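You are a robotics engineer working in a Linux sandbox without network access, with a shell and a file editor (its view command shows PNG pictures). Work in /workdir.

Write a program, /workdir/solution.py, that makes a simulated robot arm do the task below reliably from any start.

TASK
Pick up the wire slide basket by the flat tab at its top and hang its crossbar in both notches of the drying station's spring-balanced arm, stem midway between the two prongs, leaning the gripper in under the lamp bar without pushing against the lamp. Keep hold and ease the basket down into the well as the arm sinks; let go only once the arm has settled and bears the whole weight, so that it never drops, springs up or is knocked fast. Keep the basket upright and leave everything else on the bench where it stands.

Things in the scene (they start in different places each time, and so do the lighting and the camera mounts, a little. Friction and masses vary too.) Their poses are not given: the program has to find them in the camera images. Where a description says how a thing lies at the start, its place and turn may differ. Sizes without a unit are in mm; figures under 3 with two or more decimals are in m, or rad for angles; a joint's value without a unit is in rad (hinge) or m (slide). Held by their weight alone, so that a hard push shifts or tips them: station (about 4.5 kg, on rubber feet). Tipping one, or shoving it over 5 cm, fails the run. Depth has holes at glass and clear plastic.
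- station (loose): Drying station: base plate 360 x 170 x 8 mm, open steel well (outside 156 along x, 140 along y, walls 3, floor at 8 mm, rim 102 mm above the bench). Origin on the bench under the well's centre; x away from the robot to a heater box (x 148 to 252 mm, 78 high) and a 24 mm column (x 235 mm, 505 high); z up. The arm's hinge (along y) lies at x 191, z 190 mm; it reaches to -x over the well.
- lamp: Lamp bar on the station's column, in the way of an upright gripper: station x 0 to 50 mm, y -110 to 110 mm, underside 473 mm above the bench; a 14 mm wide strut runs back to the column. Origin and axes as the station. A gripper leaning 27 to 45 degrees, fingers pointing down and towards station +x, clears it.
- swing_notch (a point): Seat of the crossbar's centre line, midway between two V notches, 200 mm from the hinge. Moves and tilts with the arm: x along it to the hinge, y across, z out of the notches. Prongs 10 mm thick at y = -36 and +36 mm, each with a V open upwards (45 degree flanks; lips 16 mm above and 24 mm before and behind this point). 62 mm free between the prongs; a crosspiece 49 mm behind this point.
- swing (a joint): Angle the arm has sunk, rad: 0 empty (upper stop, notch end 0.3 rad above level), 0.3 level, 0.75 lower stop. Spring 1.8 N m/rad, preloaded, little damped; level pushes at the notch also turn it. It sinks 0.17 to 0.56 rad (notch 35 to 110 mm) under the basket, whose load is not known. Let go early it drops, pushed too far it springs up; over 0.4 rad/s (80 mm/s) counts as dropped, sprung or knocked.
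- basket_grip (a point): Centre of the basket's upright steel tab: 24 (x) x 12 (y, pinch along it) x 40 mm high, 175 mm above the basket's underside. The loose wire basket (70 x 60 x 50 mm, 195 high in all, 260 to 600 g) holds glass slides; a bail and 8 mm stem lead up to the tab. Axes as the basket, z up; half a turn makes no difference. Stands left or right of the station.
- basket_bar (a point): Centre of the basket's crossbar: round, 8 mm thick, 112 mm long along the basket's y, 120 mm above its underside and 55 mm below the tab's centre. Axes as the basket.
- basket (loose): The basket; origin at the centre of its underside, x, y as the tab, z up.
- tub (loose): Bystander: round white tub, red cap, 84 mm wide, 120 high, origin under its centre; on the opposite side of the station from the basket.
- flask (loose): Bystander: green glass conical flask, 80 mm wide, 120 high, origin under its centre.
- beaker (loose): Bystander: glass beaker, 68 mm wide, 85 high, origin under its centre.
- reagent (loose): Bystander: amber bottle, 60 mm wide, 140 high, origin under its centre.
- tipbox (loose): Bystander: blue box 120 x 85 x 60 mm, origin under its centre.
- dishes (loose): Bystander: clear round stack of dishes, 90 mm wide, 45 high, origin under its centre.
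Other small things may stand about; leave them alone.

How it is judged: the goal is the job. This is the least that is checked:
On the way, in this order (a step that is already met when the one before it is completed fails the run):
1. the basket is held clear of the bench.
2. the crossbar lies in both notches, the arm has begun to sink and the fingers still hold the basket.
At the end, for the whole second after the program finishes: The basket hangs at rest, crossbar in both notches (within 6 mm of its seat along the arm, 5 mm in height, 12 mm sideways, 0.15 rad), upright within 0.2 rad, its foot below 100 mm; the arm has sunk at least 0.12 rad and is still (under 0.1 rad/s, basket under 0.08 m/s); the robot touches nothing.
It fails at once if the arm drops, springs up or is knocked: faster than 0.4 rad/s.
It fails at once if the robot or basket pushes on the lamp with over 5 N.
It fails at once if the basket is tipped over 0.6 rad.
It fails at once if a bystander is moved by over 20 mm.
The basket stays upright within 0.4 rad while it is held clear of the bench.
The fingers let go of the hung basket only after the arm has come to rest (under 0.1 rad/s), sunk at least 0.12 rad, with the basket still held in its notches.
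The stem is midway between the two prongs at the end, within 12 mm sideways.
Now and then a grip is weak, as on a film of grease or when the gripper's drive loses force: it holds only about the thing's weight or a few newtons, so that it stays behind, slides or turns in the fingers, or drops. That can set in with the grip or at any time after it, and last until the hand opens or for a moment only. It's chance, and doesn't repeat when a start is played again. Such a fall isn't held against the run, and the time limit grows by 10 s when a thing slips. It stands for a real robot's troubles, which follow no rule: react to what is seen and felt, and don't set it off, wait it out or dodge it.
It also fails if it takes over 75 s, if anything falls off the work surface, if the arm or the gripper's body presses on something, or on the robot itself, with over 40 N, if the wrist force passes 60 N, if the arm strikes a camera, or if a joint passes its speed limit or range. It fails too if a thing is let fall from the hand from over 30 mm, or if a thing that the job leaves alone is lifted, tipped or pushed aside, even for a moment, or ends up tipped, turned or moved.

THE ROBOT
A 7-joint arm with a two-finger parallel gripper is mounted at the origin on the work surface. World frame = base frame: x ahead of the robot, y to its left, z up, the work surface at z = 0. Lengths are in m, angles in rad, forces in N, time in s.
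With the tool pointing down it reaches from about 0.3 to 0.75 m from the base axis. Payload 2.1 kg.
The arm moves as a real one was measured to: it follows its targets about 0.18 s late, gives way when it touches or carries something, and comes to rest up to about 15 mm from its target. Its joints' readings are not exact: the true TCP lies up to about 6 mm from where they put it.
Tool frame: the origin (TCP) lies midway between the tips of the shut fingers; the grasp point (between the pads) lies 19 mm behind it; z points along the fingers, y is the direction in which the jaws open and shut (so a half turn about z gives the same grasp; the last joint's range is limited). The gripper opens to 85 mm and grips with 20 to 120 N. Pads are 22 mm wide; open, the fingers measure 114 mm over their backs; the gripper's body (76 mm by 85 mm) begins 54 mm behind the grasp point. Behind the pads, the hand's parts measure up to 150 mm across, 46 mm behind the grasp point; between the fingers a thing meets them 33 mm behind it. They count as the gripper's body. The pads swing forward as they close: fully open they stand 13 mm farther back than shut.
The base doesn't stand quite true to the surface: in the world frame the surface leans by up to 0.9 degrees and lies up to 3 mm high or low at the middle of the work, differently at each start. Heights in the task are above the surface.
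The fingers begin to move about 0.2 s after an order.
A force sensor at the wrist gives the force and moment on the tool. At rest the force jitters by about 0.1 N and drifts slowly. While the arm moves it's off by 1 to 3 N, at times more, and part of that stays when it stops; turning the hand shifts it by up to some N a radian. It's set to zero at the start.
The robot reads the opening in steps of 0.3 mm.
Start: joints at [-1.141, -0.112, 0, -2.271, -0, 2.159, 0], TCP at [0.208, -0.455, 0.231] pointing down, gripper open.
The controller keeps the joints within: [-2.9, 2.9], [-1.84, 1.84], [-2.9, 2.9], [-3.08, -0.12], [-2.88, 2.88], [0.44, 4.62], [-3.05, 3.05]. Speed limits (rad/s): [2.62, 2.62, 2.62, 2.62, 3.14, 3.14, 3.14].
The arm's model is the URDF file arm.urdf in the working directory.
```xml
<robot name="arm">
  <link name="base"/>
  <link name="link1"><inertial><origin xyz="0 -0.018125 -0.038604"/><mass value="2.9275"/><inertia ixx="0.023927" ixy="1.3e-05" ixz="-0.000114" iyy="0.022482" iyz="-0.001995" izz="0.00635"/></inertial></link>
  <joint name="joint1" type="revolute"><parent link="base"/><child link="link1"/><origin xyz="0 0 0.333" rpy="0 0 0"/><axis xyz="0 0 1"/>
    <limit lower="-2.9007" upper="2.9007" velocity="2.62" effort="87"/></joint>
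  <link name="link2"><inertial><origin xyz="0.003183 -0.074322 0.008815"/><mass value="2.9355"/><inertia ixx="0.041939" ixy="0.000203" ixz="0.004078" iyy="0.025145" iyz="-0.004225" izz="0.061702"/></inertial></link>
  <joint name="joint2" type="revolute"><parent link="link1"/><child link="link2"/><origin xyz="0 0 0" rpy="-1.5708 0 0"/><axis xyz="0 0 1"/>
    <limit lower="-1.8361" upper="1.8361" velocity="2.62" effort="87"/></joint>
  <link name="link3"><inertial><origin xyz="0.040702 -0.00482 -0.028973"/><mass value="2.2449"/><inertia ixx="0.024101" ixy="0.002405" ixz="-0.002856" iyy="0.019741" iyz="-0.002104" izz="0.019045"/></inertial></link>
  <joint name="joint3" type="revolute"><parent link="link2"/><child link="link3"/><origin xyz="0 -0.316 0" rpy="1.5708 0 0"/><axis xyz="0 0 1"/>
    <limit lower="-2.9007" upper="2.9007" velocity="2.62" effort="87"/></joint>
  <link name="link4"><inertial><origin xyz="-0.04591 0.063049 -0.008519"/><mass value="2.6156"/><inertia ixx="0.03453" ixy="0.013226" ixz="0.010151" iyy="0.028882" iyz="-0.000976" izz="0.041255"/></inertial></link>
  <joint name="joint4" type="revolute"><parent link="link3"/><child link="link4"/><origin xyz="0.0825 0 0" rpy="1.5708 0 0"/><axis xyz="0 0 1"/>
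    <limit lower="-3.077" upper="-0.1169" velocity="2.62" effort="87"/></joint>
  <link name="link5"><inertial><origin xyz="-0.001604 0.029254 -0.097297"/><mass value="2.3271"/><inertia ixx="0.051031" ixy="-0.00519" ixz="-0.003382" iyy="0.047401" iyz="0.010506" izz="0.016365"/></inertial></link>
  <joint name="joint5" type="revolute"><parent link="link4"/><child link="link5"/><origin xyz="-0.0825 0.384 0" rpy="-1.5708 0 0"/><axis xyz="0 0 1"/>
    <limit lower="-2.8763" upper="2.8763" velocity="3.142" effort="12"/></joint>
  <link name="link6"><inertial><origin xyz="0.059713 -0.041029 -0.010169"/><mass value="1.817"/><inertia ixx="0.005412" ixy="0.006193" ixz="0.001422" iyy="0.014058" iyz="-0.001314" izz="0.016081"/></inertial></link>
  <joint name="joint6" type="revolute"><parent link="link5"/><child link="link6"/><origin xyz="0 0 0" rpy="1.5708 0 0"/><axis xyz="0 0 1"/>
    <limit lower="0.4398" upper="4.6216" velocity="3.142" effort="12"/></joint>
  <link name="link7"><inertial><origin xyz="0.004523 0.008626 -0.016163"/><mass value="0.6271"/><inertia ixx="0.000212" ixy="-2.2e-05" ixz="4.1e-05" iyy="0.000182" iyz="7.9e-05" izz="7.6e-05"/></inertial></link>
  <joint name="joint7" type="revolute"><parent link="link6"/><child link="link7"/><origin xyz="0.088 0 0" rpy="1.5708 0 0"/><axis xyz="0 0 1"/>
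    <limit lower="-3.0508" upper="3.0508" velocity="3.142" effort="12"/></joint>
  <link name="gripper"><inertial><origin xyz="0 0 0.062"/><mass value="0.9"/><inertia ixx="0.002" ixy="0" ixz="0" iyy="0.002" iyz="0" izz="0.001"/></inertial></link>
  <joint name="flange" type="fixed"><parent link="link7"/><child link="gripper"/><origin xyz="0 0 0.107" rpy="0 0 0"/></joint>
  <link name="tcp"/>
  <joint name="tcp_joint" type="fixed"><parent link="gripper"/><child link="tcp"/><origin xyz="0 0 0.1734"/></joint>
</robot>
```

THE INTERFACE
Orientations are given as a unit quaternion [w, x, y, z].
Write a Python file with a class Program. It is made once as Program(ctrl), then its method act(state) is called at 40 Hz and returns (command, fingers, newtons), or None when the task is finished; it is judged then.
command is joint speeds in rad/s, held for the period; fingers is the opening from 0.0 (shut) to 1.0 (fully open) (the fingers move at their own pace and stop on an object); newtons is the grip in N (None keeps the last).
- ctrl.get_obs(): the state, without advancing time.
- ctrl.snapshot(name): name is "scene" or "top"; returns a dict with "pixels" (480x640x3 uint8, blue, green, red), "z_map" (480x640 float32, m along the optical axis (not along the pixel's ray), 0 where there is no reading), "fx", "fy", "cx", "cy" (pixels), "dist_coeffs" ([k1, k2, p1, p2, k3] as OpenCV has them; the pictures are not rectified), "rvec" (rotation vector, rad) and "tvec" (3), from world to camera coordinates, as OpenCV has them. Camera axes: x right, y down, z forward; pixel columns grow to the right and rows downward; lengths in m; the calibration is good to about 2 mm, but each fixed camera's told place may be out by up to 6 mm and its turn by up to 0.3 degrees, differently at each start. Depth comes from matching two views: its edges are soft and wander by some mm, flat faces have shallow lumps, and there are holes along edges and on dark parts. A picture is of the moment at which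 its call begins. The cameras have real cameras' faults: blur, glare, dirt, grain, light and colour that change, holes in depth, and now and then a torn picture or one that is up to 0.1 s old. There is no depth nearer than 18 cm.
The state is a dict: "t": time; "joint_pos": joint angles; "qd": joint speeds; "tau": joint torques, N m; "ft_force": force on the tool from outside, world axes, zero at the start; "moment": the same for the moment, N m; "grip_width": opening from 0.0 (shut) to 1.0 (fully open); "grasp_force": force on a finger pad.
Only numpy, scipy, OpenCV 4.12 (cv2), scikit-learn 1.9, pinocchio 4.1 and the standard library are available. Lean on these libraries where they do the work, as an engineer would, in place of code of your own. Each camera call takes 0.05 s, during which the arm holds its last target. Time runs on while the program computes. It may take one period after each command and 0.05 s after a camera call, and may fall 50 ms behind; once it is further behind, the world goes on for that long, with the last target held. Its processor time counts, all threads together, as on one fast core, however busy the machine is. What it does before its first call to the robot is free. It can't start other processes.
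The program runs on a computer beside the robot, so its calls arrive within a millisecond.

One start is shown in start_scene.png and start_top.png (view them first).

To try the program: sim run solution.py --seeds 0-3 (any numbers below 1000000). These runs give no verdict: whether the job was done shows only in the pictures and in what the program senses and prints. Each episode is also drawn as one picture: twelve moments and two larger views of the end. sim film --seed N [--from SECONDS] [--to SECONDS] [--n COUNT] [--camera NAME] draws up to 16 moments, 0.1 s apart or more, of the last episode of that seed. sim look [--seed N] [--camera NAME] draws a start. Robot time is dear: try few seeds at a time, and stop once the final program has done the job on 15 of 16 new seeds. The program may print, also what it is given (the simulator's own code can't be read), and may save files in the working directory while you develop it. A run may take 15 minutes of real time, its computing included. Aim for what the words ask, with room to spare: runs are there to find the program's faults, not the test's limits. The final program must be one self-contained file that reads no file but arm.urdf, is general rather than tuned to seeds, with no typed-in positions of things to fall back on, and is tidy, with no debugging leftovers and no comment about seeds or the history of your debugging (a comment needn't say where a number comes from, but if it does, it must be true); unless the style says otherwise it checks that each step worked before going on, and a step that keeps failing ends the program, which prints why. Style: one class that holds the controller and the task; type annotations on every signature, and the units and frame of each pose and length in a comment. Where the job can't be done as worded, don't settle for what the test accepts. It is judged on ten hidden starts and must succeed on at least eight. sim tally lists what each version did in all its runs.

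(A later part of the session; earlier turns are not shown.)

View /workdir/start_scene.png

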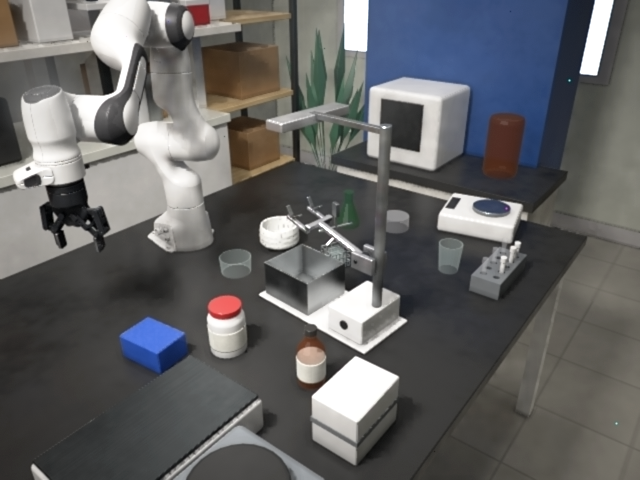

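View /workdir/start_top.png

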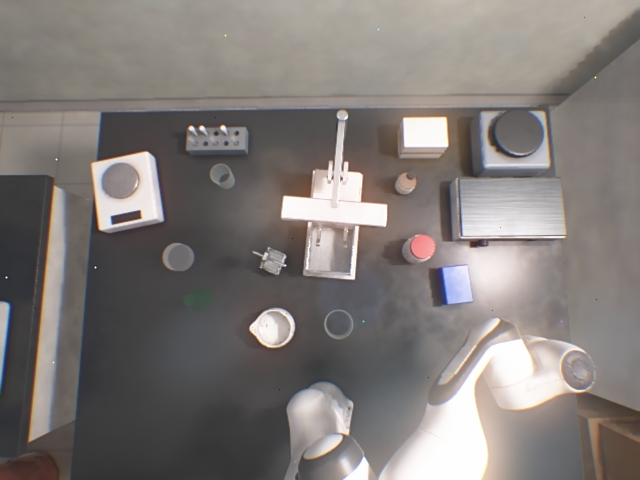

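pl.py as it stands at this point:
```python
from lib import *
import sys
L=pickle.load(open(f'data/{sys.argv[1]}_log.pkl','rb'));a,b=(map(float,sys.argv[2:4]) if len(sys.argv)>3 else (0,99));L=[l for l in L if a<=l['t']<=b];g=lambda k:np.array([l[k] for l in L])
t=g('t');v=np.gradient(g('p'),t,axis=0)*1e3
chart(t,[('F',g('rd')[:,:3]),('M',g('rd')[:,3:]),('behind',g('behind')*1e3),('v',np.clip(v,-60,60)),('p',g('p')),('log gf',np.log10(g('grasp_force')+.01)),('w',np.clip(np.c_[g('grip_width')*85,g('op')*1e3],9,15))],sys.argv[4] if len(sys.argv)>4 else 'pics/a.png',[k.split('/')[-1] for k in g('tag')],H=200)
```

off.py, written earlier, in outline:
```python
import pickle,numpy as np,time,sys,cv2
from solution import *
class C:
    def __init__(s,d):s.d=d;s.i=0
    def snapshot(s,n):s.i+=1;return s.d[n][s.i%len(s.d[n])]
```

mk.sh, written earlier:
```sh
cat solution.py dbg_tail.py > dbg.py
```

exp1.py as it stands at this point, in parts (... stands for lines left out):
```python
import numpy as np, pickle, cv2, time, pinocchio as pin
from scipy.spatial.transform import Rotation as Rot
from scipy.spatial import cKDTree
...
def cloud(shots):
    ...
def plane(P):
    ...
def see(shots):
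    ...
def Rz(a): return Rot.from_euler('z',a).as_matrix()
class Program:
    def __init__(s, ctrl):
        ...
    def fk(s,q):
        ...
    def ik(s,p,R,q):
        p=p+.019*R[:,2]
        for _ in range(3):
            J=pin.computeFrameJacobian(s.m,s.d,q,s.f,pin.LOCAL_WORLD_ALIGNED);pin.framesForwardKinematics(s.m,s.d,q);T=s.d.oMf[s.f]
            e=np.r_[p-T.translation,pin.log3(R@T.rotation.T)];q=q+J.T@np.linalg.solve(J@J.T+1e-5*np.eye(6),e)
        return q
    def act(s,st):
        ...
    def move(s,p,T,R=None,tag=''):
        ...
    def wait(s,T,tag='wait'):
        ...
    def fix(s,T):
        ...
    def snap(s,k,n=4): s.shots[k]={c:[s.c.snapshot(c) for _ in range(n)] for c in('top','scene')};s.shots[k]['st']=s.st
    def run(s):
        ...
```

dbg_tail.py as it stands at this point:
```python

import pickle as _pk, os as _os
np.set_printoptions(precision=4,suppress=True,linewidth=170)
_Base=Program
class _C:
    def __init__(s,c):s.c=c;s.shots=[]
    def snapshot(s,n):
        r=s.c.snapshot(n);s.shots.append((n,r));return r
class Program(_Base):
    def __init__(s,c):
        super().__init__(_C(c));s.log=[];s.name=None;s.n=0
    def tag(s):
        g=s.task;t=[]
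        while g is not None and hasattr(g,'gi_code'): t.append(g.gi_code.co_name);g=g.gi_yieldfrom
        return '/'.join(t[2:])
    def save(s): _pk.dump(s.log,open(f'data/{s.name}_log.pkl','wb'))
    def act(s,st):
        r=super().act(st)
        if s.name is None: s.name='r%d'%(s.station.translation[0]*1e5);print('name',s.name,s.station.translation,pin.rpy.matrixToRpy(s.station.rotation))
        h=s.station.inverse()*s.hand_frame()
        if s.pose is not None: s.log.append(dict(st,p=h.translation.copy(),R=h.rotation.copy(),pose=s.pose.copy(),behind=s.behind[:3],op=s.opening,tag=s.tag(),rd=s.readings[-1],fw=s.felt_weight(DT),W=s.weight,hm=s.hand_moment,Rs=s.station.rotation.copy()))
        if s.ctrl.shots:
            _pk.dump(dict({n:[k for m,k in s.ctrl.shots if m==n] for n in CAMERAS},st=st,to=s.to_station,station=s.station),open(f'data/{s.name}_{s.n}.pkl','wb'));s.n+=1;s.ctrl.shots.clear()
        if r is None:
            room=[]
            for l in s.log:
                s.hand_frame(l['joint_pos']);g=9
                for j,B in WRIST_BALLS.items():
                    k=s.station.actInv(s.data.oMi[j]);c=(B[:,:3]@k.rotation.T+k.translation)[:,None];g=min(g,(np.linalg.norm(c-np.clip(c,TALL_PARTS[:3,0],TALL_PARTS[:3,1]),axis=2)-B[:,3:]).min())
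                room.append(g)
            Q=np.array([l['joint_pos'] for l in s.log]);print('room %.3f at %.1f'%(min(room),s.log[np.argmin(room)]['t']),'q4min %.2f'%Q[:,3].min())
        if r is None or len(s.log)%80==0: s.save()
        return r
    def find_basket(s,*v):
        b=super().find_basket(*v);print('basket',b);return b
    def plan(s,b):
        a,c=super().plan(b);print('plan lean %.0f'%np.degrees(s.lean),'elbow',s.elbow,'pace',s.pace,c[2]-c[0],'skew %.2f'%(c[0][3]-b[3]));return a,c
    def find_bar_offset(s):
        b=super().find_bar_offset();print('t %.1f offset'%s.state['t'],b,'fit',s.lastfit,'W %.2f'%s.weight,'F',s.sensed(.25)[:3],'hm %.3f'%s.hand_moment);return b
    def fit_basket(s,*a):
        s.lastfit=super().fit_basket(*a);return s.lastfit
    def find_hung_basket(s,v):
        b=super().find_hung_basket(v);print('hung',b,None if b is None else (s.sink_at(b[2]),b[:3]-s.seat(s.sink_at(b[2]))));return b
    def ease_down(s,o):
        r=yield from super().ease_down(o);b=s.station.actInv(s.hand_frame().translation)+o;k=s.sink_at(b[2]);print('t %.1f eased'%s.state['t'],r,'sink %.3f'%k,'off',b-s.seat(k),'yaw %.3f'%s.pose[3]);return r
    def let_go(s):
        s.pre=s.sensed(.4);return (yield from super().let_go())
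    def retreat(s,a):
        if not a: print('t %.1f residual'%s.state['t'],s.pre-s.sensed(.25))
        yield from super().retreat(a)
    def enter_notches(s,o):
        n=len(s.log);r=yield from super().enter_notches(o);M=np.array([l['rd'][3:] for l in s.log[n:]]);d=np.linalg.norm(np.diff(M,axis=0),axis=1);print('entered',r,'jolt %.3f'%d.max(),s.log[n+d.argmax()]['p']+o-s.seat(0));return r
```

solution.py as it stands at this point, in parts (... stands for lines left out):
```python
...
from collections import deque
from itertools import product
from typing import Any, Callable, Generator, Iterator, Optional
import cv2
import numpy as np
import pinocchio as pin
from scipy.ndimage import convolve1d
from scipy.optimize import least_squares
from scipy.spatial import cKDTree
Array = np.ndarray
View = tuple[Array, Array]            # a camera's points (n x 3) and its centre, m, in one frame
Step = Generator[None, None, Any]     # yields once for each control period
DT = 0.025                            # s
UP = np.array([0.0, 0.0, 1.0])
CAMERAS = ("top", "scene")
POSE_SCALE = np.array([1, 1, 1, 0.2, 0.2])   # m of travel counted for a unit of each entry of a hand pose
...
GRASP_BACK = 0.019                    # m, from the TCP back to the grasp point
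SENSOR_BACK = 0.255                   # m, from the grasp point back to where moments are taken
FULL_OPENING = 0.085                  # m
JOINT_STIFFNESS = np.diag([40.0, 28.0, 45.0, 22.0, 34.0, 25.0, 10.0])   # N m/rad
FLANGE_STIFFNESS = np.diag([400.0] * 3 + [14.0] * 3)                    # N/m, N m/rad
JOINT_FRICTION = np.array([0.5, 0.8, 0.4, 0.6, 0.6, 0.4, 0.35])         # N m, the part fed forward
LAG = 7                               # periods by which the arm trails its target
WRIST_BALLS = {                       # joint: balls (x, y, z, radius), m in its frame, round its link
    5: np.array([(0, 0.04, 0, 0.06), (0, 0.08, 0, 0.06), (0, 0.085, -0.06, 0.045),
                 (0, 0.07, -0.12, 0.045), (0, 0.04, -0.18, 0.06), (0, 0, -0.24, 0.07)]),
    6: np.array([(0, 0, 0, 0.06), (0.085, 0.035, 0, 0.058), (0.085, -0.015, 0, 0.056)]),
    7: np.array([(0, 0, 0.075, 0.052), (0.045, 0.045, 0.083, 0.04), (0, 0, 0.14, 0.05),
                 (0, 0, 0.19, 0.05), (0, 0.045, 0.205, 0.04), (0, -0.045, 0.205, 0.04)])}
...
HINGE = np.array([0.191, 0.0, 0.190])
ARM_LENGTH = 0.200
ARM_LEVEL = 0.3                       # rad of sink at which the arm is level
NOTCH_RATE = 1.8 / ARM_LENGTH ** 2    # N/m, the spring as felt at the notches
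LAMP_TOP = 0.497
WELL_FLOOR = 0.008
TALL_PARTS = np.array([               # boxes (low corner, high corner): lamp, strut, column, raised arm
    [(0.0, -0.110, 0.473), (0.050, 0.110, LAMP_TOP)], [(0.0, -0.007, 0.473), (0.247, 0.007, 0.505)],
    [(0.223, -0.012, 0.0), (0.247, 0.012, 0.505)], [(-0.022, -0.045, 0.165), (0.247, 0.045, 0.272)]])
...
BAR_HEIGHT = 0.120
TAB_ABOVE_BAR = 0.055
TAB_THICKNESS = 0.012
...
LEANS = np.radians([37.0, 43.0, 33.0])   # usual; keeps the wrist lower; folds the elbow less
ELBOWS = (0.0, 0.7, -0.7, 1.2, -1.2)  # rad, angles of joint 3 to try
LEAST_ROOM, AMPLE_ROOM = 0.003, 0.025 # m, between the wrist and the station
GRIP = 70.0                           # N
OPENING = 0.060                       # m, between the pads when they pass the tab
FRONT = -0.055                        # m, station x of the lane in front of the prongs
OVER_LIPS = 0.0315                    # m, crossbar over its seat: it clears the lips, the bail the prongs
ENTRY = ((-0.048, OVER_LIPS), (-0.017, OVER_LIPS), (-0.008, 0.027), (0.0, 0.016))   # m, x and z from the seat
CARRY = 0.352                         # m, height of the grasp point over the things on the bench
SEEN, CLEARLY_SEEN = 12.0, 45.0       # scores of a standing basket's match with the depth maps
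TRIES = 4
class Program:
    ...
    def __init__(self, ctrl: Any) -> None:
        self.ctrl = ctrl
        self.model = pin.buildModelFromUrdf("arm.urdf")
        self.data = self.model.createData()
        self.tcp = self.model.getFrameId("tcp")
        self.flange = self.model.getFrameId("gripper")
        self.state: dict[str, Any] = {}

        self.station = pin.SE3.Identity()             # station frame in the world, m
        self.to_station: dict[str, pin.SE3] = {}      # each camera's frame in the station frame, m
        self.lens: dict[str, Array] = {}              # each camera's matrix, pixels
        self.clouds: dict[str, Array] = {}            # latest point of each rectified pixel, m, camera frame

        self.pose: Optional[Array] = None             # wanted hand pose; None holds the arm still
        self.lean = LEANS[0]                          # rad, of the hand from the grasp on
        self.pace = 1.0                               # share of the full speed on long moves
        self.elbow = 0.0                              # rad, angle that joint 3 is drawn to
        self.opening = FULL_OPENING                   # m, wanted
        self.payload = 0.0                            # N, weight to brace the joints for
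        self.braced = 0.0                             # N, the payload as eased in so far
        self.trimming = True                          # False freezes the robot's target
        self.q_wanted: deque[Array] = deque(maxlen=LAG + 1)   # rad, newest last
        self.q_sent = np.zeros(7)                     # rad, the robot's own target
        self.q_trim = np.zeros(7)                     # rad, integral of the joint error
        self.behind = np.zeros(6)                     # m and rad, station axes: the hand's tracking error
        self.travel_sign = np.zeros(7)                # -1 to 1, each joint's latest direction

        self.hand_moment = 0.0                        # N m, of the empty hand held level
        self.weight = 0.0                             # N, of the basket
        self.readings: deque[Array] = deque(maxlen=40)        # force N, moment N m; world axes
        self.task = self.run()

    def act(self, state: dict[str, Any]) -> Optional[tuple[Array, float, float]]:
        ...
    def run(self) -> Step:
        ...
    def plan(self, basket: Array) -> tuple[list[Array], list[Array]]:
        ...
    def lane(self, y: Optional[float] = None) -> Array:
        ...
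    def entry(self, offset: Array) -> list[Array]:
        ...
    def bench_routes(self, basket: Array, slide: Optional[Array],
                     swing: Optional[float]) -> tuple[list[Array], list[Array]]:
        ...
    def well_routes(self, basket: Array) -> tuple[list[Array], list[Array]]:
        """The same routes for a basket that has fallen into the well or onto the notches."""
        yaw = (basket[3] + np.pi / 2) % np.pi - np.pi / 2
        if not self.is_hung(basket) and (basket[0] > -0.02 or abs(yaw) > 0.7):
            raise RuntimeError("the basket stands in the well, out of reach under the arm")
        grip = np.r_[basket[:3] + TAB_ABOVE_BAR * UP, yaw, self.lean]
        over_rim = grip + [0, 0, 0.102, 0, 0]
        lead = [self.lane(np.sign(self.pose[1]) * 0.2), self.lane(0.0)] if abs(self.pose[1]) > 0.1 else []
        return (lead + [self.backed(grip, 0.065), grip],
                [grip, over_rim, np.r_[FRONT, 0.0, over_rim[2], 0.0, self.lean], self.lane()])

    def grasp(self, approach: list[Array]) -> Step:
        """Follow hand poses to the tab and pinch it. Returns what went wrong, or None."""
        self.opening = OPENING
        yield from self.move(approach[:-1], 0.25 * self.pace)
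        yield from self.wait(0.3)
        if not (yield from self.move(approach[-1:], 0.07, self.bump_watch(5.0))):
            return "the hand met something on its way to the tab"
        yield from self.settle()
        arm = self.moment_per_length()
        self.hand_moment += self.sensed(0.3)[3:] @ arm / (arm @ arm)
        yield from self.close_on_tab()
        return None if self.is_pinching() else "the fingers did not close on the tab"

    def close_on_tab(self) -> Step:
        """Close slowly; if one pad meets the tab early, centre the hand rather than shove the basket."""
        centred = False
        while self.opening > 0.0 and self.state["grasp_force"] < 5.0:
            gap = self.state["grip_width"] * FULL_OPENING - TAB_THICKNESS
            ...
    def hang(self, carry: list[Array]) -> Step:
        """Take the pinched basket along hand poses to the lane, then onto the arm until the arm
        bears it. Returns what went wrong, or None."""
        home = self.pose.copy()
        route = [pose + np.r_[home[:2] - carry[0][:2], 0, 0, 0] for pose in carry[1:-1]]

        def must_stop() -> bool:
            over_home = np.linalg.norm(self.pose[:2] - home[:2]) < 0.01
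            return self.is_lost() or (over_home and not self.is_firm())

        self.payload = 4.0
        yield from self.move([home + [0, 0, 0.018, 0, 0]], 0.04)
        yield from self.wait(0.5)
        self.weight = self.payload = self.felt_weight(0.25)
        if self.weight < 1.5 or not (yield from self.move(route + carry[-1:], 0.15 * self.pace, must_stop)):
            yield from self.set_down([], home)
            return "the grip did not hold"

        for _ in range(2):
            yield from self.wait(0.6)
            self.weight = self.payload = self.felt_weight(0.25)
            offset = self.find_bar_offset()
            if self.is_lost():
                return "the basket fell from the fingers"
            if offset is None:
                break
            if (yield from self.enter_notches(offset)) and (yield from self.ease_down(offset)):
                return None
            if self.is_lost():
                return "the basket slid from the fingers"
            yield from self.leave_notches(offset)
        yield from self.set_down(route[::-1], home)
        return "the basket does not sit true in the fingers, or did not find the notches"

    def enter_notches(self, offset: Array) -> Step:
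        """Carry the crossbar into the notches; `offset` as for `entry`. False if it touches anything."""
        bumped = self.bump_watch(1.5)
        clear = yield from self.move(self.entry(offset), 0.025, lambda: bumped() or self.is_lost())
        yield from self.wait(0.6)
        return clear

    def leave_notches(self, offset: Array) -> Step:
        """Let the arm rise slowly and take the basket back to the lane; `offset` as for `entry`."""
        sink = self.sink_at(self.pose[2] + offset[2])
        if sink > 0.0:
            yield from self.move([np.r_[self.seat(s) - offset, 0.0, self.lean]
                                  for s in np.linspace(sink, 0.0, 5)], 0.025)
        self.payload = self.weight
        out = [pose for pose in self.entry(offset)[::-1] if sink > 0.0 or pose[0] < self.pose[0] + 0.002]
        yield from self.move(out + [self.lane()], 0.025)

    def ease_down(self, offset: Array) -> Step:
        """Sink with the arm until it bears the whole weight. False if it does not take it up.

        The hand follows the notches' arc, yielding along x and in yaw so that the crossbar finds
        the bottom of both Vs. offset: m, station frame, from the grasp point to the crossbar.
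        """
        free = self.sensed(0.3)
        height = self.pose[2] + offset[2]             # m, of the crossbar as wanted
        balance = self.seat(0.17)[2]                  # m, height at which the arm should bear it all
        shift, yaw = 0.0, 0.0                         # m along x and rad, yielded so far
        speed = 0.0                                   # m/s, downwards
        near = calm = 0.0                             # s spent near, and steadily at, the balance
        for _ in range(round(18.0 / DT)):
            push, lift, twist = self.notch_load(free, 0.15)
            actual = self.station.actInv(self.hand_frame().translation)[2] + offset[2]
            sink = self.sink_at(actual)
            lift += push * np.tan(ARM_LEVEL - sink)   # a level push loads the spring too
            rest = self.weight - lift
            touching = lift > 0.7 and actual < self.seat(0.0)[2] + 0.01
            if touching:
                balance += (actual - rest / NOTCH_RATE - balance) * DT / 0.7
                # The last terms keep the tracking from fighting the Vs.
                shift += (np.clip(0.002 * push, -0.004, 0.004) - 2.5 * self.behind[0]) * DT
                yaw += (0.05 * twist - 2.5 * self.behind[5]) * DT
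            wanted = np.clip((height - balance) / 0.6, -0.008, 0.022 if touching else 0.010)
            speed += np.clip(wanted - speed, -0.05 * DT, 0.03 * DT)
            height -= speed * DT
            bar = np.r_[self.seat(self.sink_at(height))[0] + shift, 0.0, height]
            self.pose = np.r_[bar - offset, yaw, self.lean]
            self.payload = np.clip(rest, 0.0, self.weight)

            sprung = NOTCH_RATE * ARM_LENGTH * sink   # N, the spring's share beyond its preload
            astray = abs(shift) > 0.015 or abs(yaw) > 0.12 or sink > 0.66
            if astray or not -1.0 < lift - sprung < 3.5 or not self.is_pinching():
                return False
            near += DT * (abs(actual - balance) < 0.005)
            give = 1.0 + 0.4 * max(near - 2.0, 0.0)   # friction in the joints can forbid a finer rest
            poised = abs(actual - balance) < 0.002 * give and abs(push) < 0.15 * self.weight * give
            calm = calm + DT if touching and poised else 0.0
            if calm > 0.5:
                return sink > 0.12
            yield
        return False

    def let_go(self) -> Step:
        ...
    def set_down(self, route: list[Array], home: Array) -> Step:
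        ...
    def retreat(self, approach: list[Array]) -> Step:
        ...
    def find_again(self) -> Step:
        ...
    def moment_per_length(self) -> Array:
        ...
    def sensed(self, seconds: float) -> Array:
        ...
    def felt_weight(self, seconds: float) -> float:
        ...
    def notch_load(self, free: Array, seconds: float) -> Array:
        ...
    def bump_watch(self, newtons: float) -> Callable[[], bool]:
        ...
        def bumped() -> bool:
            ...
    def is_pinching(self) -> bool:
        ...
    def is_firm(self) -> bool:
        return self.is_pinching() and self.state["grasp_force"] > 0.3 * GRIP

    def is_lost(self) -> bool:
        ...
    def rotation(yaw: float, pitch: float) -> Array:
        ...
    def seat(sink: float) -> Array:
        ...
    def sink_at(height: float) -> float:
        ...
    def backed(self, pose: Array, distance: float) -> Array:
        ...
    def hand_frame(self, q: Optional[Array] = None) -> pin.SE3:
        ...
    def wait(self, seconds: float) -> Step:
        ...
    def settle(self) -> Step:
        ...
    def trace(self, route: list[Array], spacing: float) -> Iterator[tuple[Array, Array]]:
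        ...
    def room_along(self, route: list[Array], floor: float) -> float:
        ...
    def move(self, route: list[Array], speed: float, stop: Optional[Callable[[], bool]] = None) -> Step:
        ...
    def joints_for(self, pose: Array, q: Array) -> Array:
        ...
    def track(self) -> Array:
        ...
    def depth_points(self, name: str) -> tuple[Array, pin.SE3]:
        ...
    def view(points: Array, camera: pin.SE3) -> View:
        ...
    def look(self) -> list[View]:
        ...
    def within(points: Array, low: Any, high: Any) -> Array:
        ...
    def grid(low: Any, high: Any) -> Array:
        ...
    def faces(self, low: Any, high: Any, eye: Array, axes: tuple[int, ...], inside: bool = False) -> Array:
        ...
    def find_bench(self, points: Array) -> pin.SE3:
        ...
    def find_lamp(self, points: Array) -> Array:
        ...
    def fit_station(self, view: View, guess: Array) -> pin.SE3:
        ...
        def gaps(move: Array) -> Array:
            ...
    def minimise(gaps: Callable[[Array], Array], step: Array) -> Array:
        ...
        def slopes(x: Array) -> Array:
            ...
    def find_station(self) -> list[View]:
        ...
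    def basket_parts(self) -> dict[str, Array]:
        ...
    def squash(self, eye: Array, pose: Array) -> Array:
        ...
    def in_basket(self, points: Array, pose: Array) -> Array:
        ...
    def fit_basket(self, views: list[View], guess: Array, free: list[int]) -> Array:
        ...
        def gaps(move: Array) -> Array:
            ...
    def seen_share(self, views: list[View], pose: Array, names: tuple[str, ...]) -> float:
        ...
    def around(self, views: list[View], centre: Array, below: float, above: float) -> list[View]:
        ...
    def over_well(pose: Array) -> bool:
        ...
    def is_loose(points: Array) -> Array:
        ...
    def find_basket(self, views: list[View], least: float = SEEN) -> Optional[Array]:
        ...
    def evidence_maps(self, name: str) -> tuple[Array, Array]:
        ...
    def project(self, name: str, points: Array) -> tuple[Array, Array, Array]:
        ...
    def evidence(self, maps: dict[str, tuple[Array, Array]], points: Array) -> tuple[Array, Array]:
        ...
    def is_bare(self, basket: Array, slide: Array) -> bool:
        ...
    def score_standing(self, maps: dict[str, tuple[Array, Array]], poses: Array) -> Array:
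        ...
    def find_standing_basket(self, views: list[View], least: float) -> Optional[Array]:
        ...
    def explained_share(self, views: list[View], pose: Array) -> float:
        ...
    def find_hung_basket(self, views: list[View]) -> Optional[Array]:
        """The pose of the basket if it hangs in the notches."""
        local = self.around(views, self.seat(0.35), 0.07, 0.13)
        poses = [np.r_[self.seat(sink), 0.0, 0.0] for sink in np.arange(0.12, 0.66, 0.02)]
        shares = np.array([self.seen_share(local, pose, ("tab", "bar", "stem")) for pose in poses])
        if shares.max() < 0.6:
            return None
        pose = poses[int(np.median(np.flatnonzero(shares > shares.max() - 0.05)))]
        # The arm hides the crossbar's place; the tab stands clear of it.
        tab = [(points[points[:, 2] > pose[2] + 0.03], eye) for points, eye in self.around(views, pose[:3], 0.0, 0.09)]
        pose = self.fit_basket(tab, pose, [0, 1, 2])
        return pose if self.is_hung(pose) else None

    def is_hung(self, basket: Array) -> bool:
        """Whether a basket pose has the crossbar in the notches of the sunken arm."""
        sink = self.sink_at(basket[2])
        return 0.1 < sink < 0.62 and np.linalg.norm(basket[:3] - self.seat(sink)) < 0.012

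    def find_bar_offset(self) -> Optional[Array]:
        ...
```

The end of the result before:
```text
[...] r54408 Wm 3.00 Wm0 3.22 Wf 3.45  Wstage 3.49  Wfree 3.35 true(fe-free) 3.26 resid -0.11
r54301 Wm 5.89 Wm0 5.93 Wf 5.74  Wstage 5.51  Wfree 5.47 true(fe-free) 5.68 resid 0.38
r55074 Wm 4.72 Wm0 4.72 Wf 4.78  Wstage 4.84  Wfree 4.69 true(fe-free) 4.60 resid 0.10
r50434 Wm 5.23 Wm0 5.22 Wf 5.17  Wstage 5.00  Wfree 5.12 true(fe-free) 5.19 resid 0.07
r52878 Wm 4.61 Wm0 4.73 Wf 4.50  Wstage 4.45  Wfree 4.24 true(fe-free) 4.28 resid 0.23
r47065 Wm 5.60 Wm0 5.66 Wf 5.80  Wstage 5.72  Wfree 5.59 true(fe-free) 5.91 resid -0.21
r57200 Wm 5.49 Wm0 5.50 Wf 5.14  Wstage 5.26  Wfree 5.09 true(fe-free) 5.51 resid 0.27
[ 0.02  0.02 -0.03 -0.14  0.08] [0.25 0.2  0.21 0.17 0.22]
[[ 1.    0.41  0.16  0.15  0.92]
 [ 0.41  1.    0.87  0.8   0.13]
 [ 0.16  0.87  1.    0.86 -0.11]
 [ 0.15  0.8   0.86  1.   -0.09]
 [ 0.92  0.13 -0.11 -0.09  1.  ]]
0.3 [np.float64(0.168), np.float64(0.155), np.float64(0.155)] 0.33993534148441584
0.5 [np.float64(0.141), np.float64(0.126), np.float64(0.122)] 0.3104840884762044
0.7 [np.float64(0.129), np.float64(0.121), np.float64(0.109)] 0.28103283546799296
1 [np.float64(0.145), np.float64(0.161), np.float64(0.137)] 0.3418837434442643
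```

```bash
cd /workdir; python - <<'E'
s=open('solution.py').read()
def rep(a,b):
    global s
    assert s.count(a)==1,a
    s=s.replace(a,b)
rep('''        self.hand_moment += self.sensed(0.3)[3:] @ arm / (arm @ arm)
        yield from self.close_on_tab()
        return None if self.is_pinching() else "the fingers did not close on the tab"
''','''        self.hand_moment += self.sensed(0.3)[3:] @ arm / (arm @ arm)
        self.empty_force = self.sensed(0.3)[2]
        yield from self.close_on_tab()
        if self.is_pinching() and not self.is_firm():
            self.opening = 0.035
            yield from self.wait(0.6)
            yield from self.close_on_tab()
        return None if self.is_firm() else "the fingers did not close firmly on the tab"
''')
rep("> 0.3 * GRIP","> 0.8 * GRIP")
rep("        self.weight = 0.0 ","        self.empty_force = 0.0                        # N, upward force read with the hand empty\n        self.weight = 0.0 ")
rep('''        free = self.sensed(0.3)
        height''','''        free = self.sensed(0.3)
        # The force reading wanders and the moment depends on where the tab sits; together they do better.
        self.weight += 0.6 * np.clip(self.empty_force - free[2] - self.weight, -0.7, 0.7)
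        height''')
rep("0.018, 0, 0]], 0.04)","0.018, 0, 0]], 0.04, must_stop)")
open('solution.py','w').write(s)
E
sh mk.sh; cat dbg.py > inj.py; cat >> inj.py <<'E'
_D=Program
class Program(_D):
    fired=None
    def act(s,st):
        r=super().act(st)
        if r is None: return r
        x=s.station.translation[0];p=s.pose;held=st['grasp_force']>50
        if s.fired is None and held:
            if abs(x-.5288)<.002 and p[2]>.34 and p[1]>-.19: s.fired=st['t'];s.dur=.3      # mid-carry
            if abs(x-.5592)<.002 and 'enter' in s.tag() and p[0]>-.047: s.fired=st['t'];s.dur=.3   # over the well
            if abs(x-.5441)<.002 and 'ease' in s.tag() and p[2]<.31: s.fired=st['t'];s.dur=.4   # just above the notches
            if abs(x-.4917)<.002 and p[2]>.30: s.fired=st['t'];s.dur=.03   # brief loosening
            if s.fired: print('inject',s.fired,p)
        if s.fired and st['t']<s.fired+s.dur: return r[0],.2,r[2]
        return r
E
sim run inj.py --seeds 0,2,4,7 | grep -v "hung None"
```

```text
seed 0: ran (18.74 s, 1.27 s of it while the program computed)
  peaks (forces smoothed over 0.04 s; joint_speed as a share of its limit): {'wrist_N': 6.2, 'joint_speed': 0.37}
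  printed:
    basket [ 0.0848 -0.2573  0.12    0.3259  0.    ]
    plan lean 37 elbow 0.0 pace 1.0 [0.    0.    0.115 0.    0.   ] skew 0.00
    name r49164 [0.4916 0.0433 0.0021] [ 0.0095  0.0054 -0.2441]
    inject 11.8167 [ 0.0848 -0.2573  0.3017  0.3259  0.6458]
    At 13.3 s: the grip did not hold
    basket None
    basket None
    Stopped: no upright basket is seen
    room 0.037 at 4.4 q4min -2.86
seed 2: ran (42.48 s, 1.15 s of it while the program computed)
  peaks (forces smoothed over 0.04 s; joint_speed as a share of its limit): {'wrist_N': 5.81, 'joint_speed': 0.37}
  printed:
    basket [-0.0008 -0.2385  0.12    0.0524  0.    ]
    plan lean 37 elbow 0.0 pace 1.0 [0.    0.    0.115 0.    0.   ] skew -0.00
    name r55896 [0.559  0.0668 0.0013] [ 0.014  -0.0021 -0.2045]
    t 17.8 offset [-0.001   0.0044 -0.0546] fit [-0.0543  0.005   0.2819  0.      0.0062] W 5.33 F [ 0.0217  0.1405 -5.4526] hm 1.412
    inject 18.8167 [-0.0467 -0.0039  0.3353  0.      0.6458]
    entered False jolt 0.699 [-0.0499 -0.0013  0.0304]
    At 22.3 s: the basket slid from the fingers
    hung [-0.0019 -0.0086  0.134   0.      0.    ] (0.5838588131071081, array([-0.0009, -0.0086,  0.    ]))
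    basket [-0.0019 -0.0086  0.134   0.      0.    ]
    plan lean 37 elbow 0.0 pace 1.0 [-0.0531  0.0086  0.102   0.      0.    ] skew 0.00
    t 37.7 residual [-0.1356 -0.6181  2.7264  0.1061 -0.5092 -0.1109]
    hung [-0.0009 -0.0091  0.1399  0.      0.    ] (0.5533954679559306, array([ 0.0018, -0.0091,  0.    ]))
    The basket hangs on the arm.
    room 0.049 at 6.4 q4min -2.78
seed 4: ran (19.27 s, 1.04 s of it while the program computed)
  peaks (forces smoothed over 0.04 s; joint_speed as a share of its limit): {'wrist_N': 5.37, 'joint_speed': 0.29}
  printed:
    basket [ 0.0149 -0.2192  0.12    0.1268  0.    ]
    plan lean 37 elbow 0.0 pace 1.0 [0.    0.    0.115 0.    0.   ] skew 0.00
    name r52864 [ 0.5286 -0.0089  0.0002] [-0.0048  0.0102 -0.2094]
    inject 13.1667 [-0.052  -0.1883  0.3517  0.0204  0.6458]
    At 14.5 s: the grip did not hold
    basket None
    basket None
    Stopped: no upright basket is seen
    room 0.038 at 8.8 q4min -2.79
seed 7: ran (41.33 s, 1.07 s of it while the program computed)
  peaks (forces smoothed over 0.04 s; joint_speed as a share of its limit): {'wrist_N': 4.44, 'joint_speed': 0.3}
  printed:
    basket [-0.0207 -0.3182  0.12    0.4851  0.    ]
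    plan lean 37 elbow 0.0 pace 1.0 [0.    0.    0.115 0.    0.   ] skew -0.00
    name r54393 [ 0.5439 -0.0198  0.0006] [ 0.0136 -0.0057 -0.1395]
    t 15.2 offset [-0.004  0.001 -0.055] fit [-0.0604  0.0029  0.2808  0.      0.0018] W 3.07 F [-0.2298 -0.0018 -3.4318] hm 1.449
    entered True jolt 0.348 [-0.0446 -0.0023  0.0316]
    inject 20.6583 [ 0.0042 -0.001   0.3098 -0.0003  0.6458]
    t 20.9 eased False sink 0.000 off [0.0013 0.     0.0057] yaw -0.001
    At 23.5 s: the basket slid from the fingers
    hung [-0.0065  0.0009  0.2009  0.      0.    ] (0.24540886506907678, array([0.0022, 0.0009, 0.    ]))
    basket [-0.0065  0.0009  0.2009  0.      0.    ]
    plan lean 37 elbow 0.0 pace 1.0 [-0.0485 -0.0009  0.102   0.      0.    ] skew 0.00
    t 36.9 residual [ 0.7751  0.1282 -0.0081  0.0546 -0.2087 -0.0431]
    hung [-0.0077  0.0021  0.1998  0.      0.    ] (0.2508720516766276, array([0.0011, 0.0021, 0.    ]))
    The basket hangs on the arm.
    room 0.026 at 21.5 q4min -2.77
seed 0 drawn, picture: /workdir/pics/film_66_0.png
seed 2 drawn, picture: /workdir/pics/film_66_2.png
seed 4 drawn, picture: /workdir/pics/film_66_4.png
seed 7 drawn, picture: /workdir/pics/film_66_7.png
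4 run
```

View /workdir/pics/film_66_4.png

View /workdir/pics/film_66_2.png

```bash
cd /workdir; python pl.py r54393 14 24; sim film --seed 0 --from 11.7 --to 13.2 --n 16; sim tally | tail -2
```

View /workdir/pics/a.png

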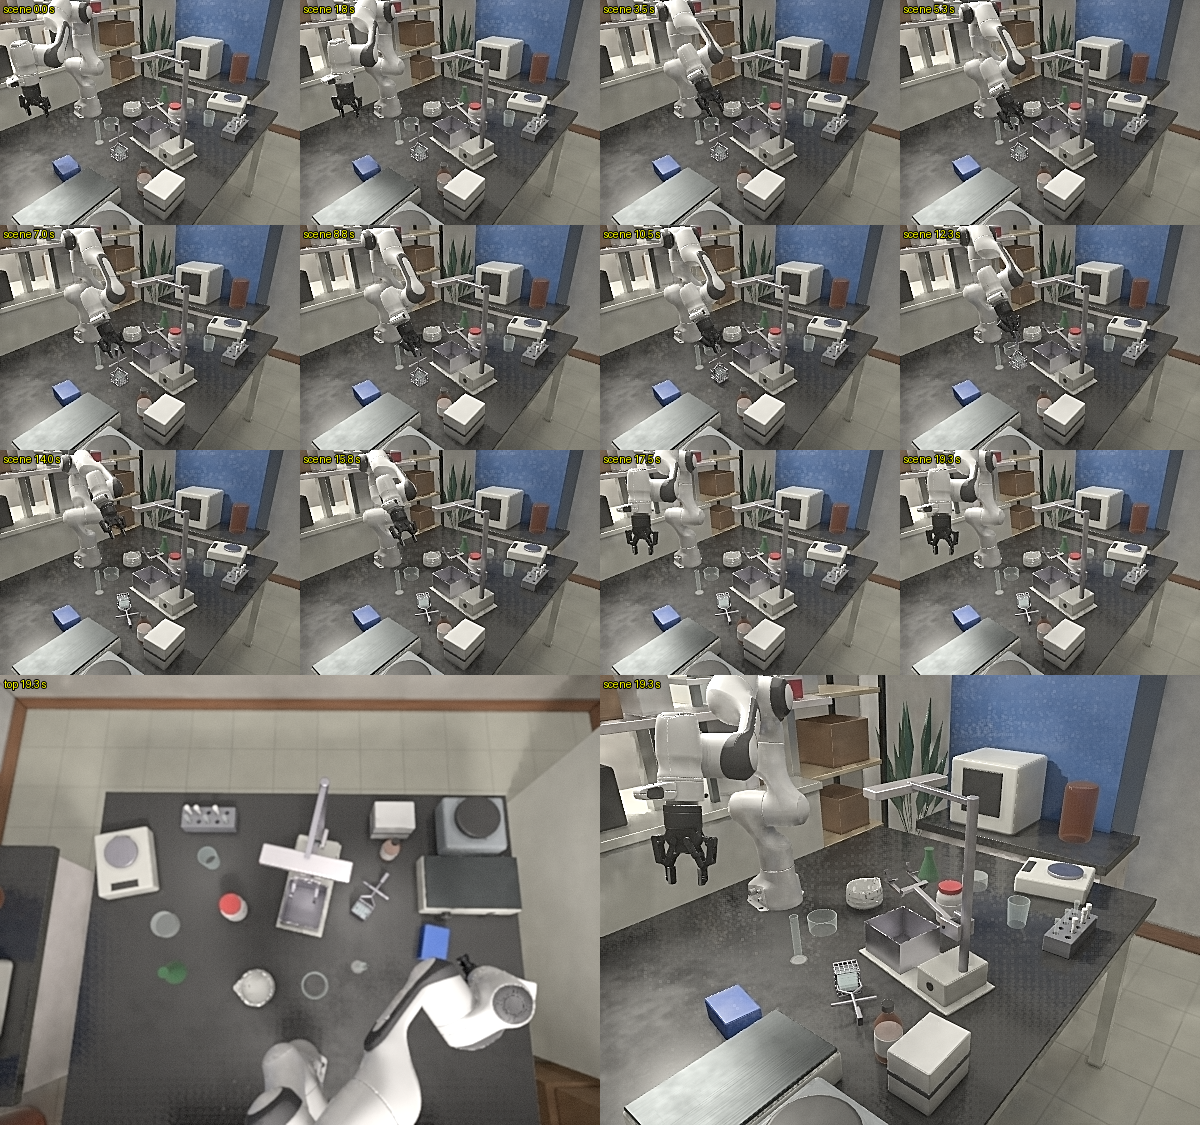

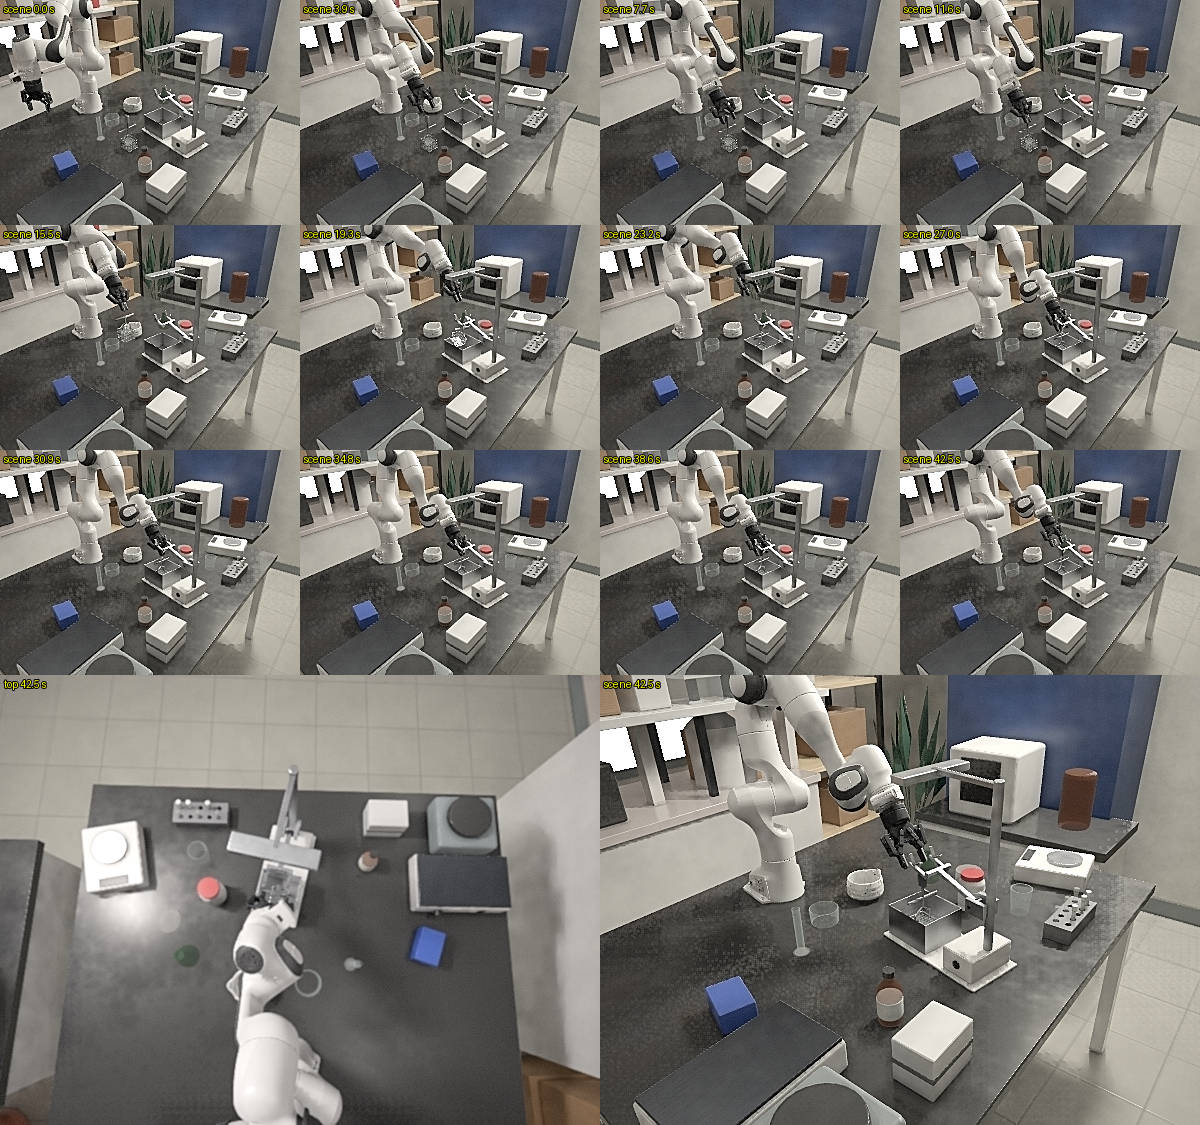

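```text
picture: /workdir/pics/part_2_0.png
version 10, inj.py: 4 runs, on seeds 0,2,4,7; peak wrist force 6 N, highest fall 122 mm, largest shift of a thing to be left alone 0 mm
The program as it stands hasn't run.
```

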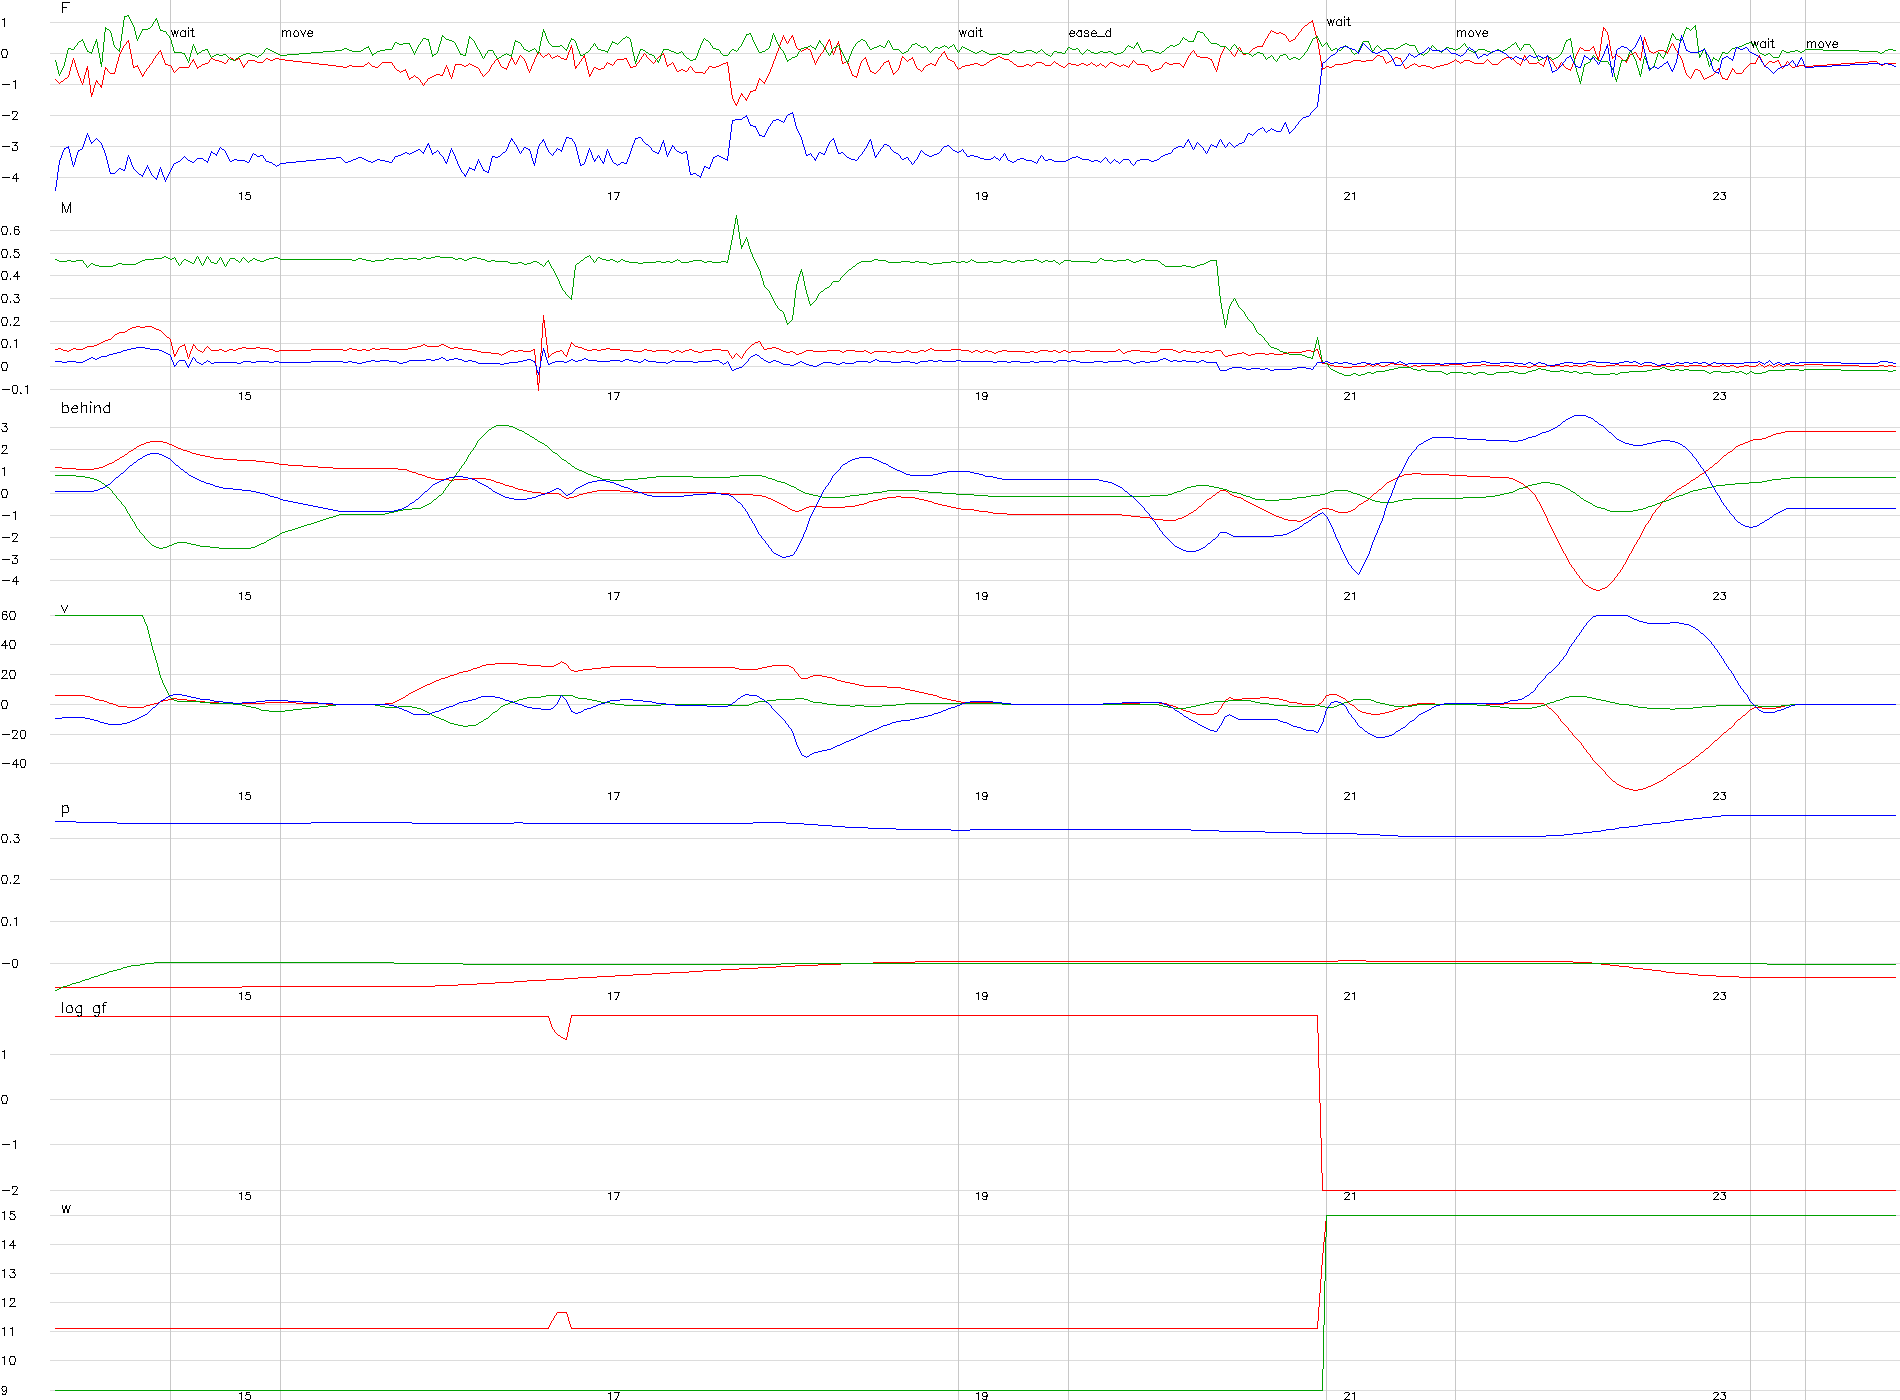

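```bash
cd /workdir; python - <<'E'
s=open('solution.py').read()
def rep(a,b):
    global s
    assert s.count(a)==1,a
    s=s.replace(a,b)
def cut(a,b,new):
    global s
    i=s.index(a);j=s.index(b,i);s=s[:i]+new+s[j:]
cut("    def enter_notches","    def leave_notches",'''    def enter_notches(self, offset: Array) -> Step:
        """Carry the crossbar into the notches; `offset` as for `entry`. Returns the sensor's reading
        with the basket hanging free, or None if it slipped or touched before it was past the lips."""
        free, pinch, bumped = self.sensed(0.25), self.state["grasp_force"], self.bump_watch(0.7)

        def must_stop() -> bool:
            upset = bumped() or abs(self.state["grasp_force"] - pinch) > 0.2 * pinch
            return self.is_lost() or (upset and self.pose[0] + offset[0] < -0.01)

        if not (yield from self.move(self.entry(offset), 0.025, must_stop)):
            yield from self.wait(0.2)
            return None
        yield from self.wait(0.6)
        fresh = self.sensed(0.3)
        untouched = np.linalg.norm((fresh - free)[3:]) < 0.06 and abs(fresh[2] - free[2]) < 0.8
        return fresh if untouched else free

''')
rep('''            if (yield from self.enter_notches(offset)) and (yield from self.ease_down(offset)):
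''','''            free = yield from self.enter_notches(offset)
            if free is not None and (yield from self.ease_down(offset, free)):
''')
rep("        for _ in range(2):\n            yield from self.wait(0.6)","        for _ in range(3):\n            yield from self.wait(0.6)")
rep("def ease_down(self, offset: Array)","def ease_down(self, offset: Array, free: Array)")
rep('''the bottom of both Vs. offset: m, station frame, from the grasp point to the crossbar.
        """
        free = self.sensed(0.3)
''','''the bottom of both Vs. `offset` is as for `entry`, `free` as `enter_notches` returns it.
        """
''')
rep("(basket[0] > -0.02 or abs(yaw) > 0.7)","(basket[0] > 0.015 or abs(yaw) > 0.7)")
cut("        over_rim = grip","    def grasp(self",'''        # Up along the well's near wall, where the hand and the crossbar pass in front of the prongs.
        way_out = [np.r_[x, 0.0, grip[2] + rise, 0.0, self.lean]
                   for x, rise in ((-0.033, 0.02), (-0.033, 0.104), (FRONT, 0.104))]
        lead = [self.lane(np.sign(self.pose[1]) * 0.2)] if abs(self.pose[1]) > 0.1 else []
        self.pace = 0.35
        return (lead + [self.lane(0.0), self.backed(grip, 0.08), self.backed(grip, 0.05), grip],
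                [grip, *way_out, self.lane()])

''')
rep("approach[:-1], 0.25 * self.pace)","approach[:-1], 0.25 * max(self.pace, 0.7))")
rep("return 0.1 < sink < 0.62 and","return 0.1 < sink < 0.6 and")
rep('''        return pose if self.is_hung(pose) else None
''','''        # A basket that stands in the well looks much the same, but leaves the prongs up above it.
        above = np.vstack([self.within(points, [0.01, -0.05, max(pose[2] + 0.04, 0.225)], [0.06, 0.05, 0.275])
                           for points, _ in views])
        return pose if self.is_hung(pose) and np.count_nonzero(np.abs(above[:, 1]) > 0.02) < 25 else None
''')
open('solution.py','w').write(s)
s=open('dbg_tail.py').read()
s=s.replace("def ease_down(s,o)","def ease_down(s,o,f)").replace("super().ease_down(o)","super().ease_down(o,f)").replace("print('entered',r,","print('entered',r is not None,'maxdev %.3f'%np.linalg.norm(M-M[0],axis=1).max(),").replace("'yaw %.3f'%s.pose[3]","'yaw %.3f W %.2f'%(s.pose[3],s.weight)")
open('dbg_tail.py','w').write(s)
E
cat > off4.py <<'E'
from off import *
import glob
for f in sorted(glob.glob('data/r*_[1-9].pkl')):
    d=pickle.load(open(f,'rb'));p=Program(C(d));p.state=d['st'];p.to_station=d['to'];p.station=d['station'];v=p.look();b=p.find_hung_basket(v)
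    n=[np.count_nonzero(abs(p.within(P,[.01,-.05,max(.225,(b[2] if b is not None else 0)+.04)],[.06,.05,.275])[:,1])>.02) for P,_ in v]
    print(f,'%.0f'%d['st']['t'],b,n,p.find_standing_basket(v,SEEN) if b is None and 'r55896' in f else '')
E
python off4.py
```

```text
data/r49164_1.pkl 13 None [np.int64(62), np.int64(160)] 
data/r49164_2.pkl 17 None [np.int64(68), np.int64(156)] 
data/r49562_1.pkl 20 None [np.int64(58), np.int64(126)] 
data/r49562_2.pkl 42 [-0.009  -0.0011  0.1914  0.      0.    ] [np.int64(1), np.int64(0)] 
data/r50203_1.pkl 26 None [np.int64(60), np.int64(126)] 
data/r50203_2.pkl 49 [-0.0062 -0.0014  0.1511  0.      0.    ] [np.int64(0), np.int64(0)] 
data/r51744_1.pkl 21 None [np.int64(107), np.int64(175)] 
data/r51744_2.pkl 24 None [np.int64(99), np.int64(180)] 
data/r51744_3.pkl 43 None [np.int64(100), np.int64(170)] 
data/r51744_4.pkl 66 [-0.0091 -0.0014  0.1797  0.      0.    ] [np.int64(0), np.int64(0)] 
data/r52864_1.pkl 15 None [np.int64(112), np.int64(157)] 
data/r52864_2.pkl 17 None [np.int64(107), np.int64(168)] 
data/r53472_1.pkl 17 None [np.int64(95), np.int64(158)] 
data/r53472_2.pkl 36 [-0.0095 -0.0005  0.1916  0.      0.    ] [np.int64(0), np.int64(0)] 
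data/r54301_1.pkl 15 None [np.int64(120), np.int64(143)] 
data/r54301_2.pkl 27 None [np.int64(114), np.int64(125)] 
data/r54301_3.pkl 51 [-0.0053 -0.0011  0.1537  0.      0.    ] [np.int64(0), np.int64(0)] 
data/r54393_1.pkl 15 None [np.int64(97), np.int64(170)] 
data/r54393_2.pkl 24 [-0.0065  0.0009  0.2009  0.      0.    ] [np.int64(0), np.int64(0)] 
data/r54393_3.pkl 40 [-0.0077  0.0021  0.1998  0.      0.    ] [np.int64(0), np.int64(0)] 
data/r55074_1.pkl 26 None [np.int64(111), np.int64(126)] 
data/r55074_2.pkl 46 [-0.0067 -0.0017  0.1727  0.      0.    ] [np.int64(0), np.int64(0)] 
data/r55896_1.pkl 18 None [np.int64(107), np.int64(126)] None
data/r55896_2.pkl 22 None [np.int64(102), np.int64(137)] [-0.0055 -0.0051  0.128  -0.0163  0.    ]
data/r55896_3.pkl 41 None [np.int64(104), np.int64(144)] [-0.0052 -0.0048  0.128   0.005   0.    ]
```

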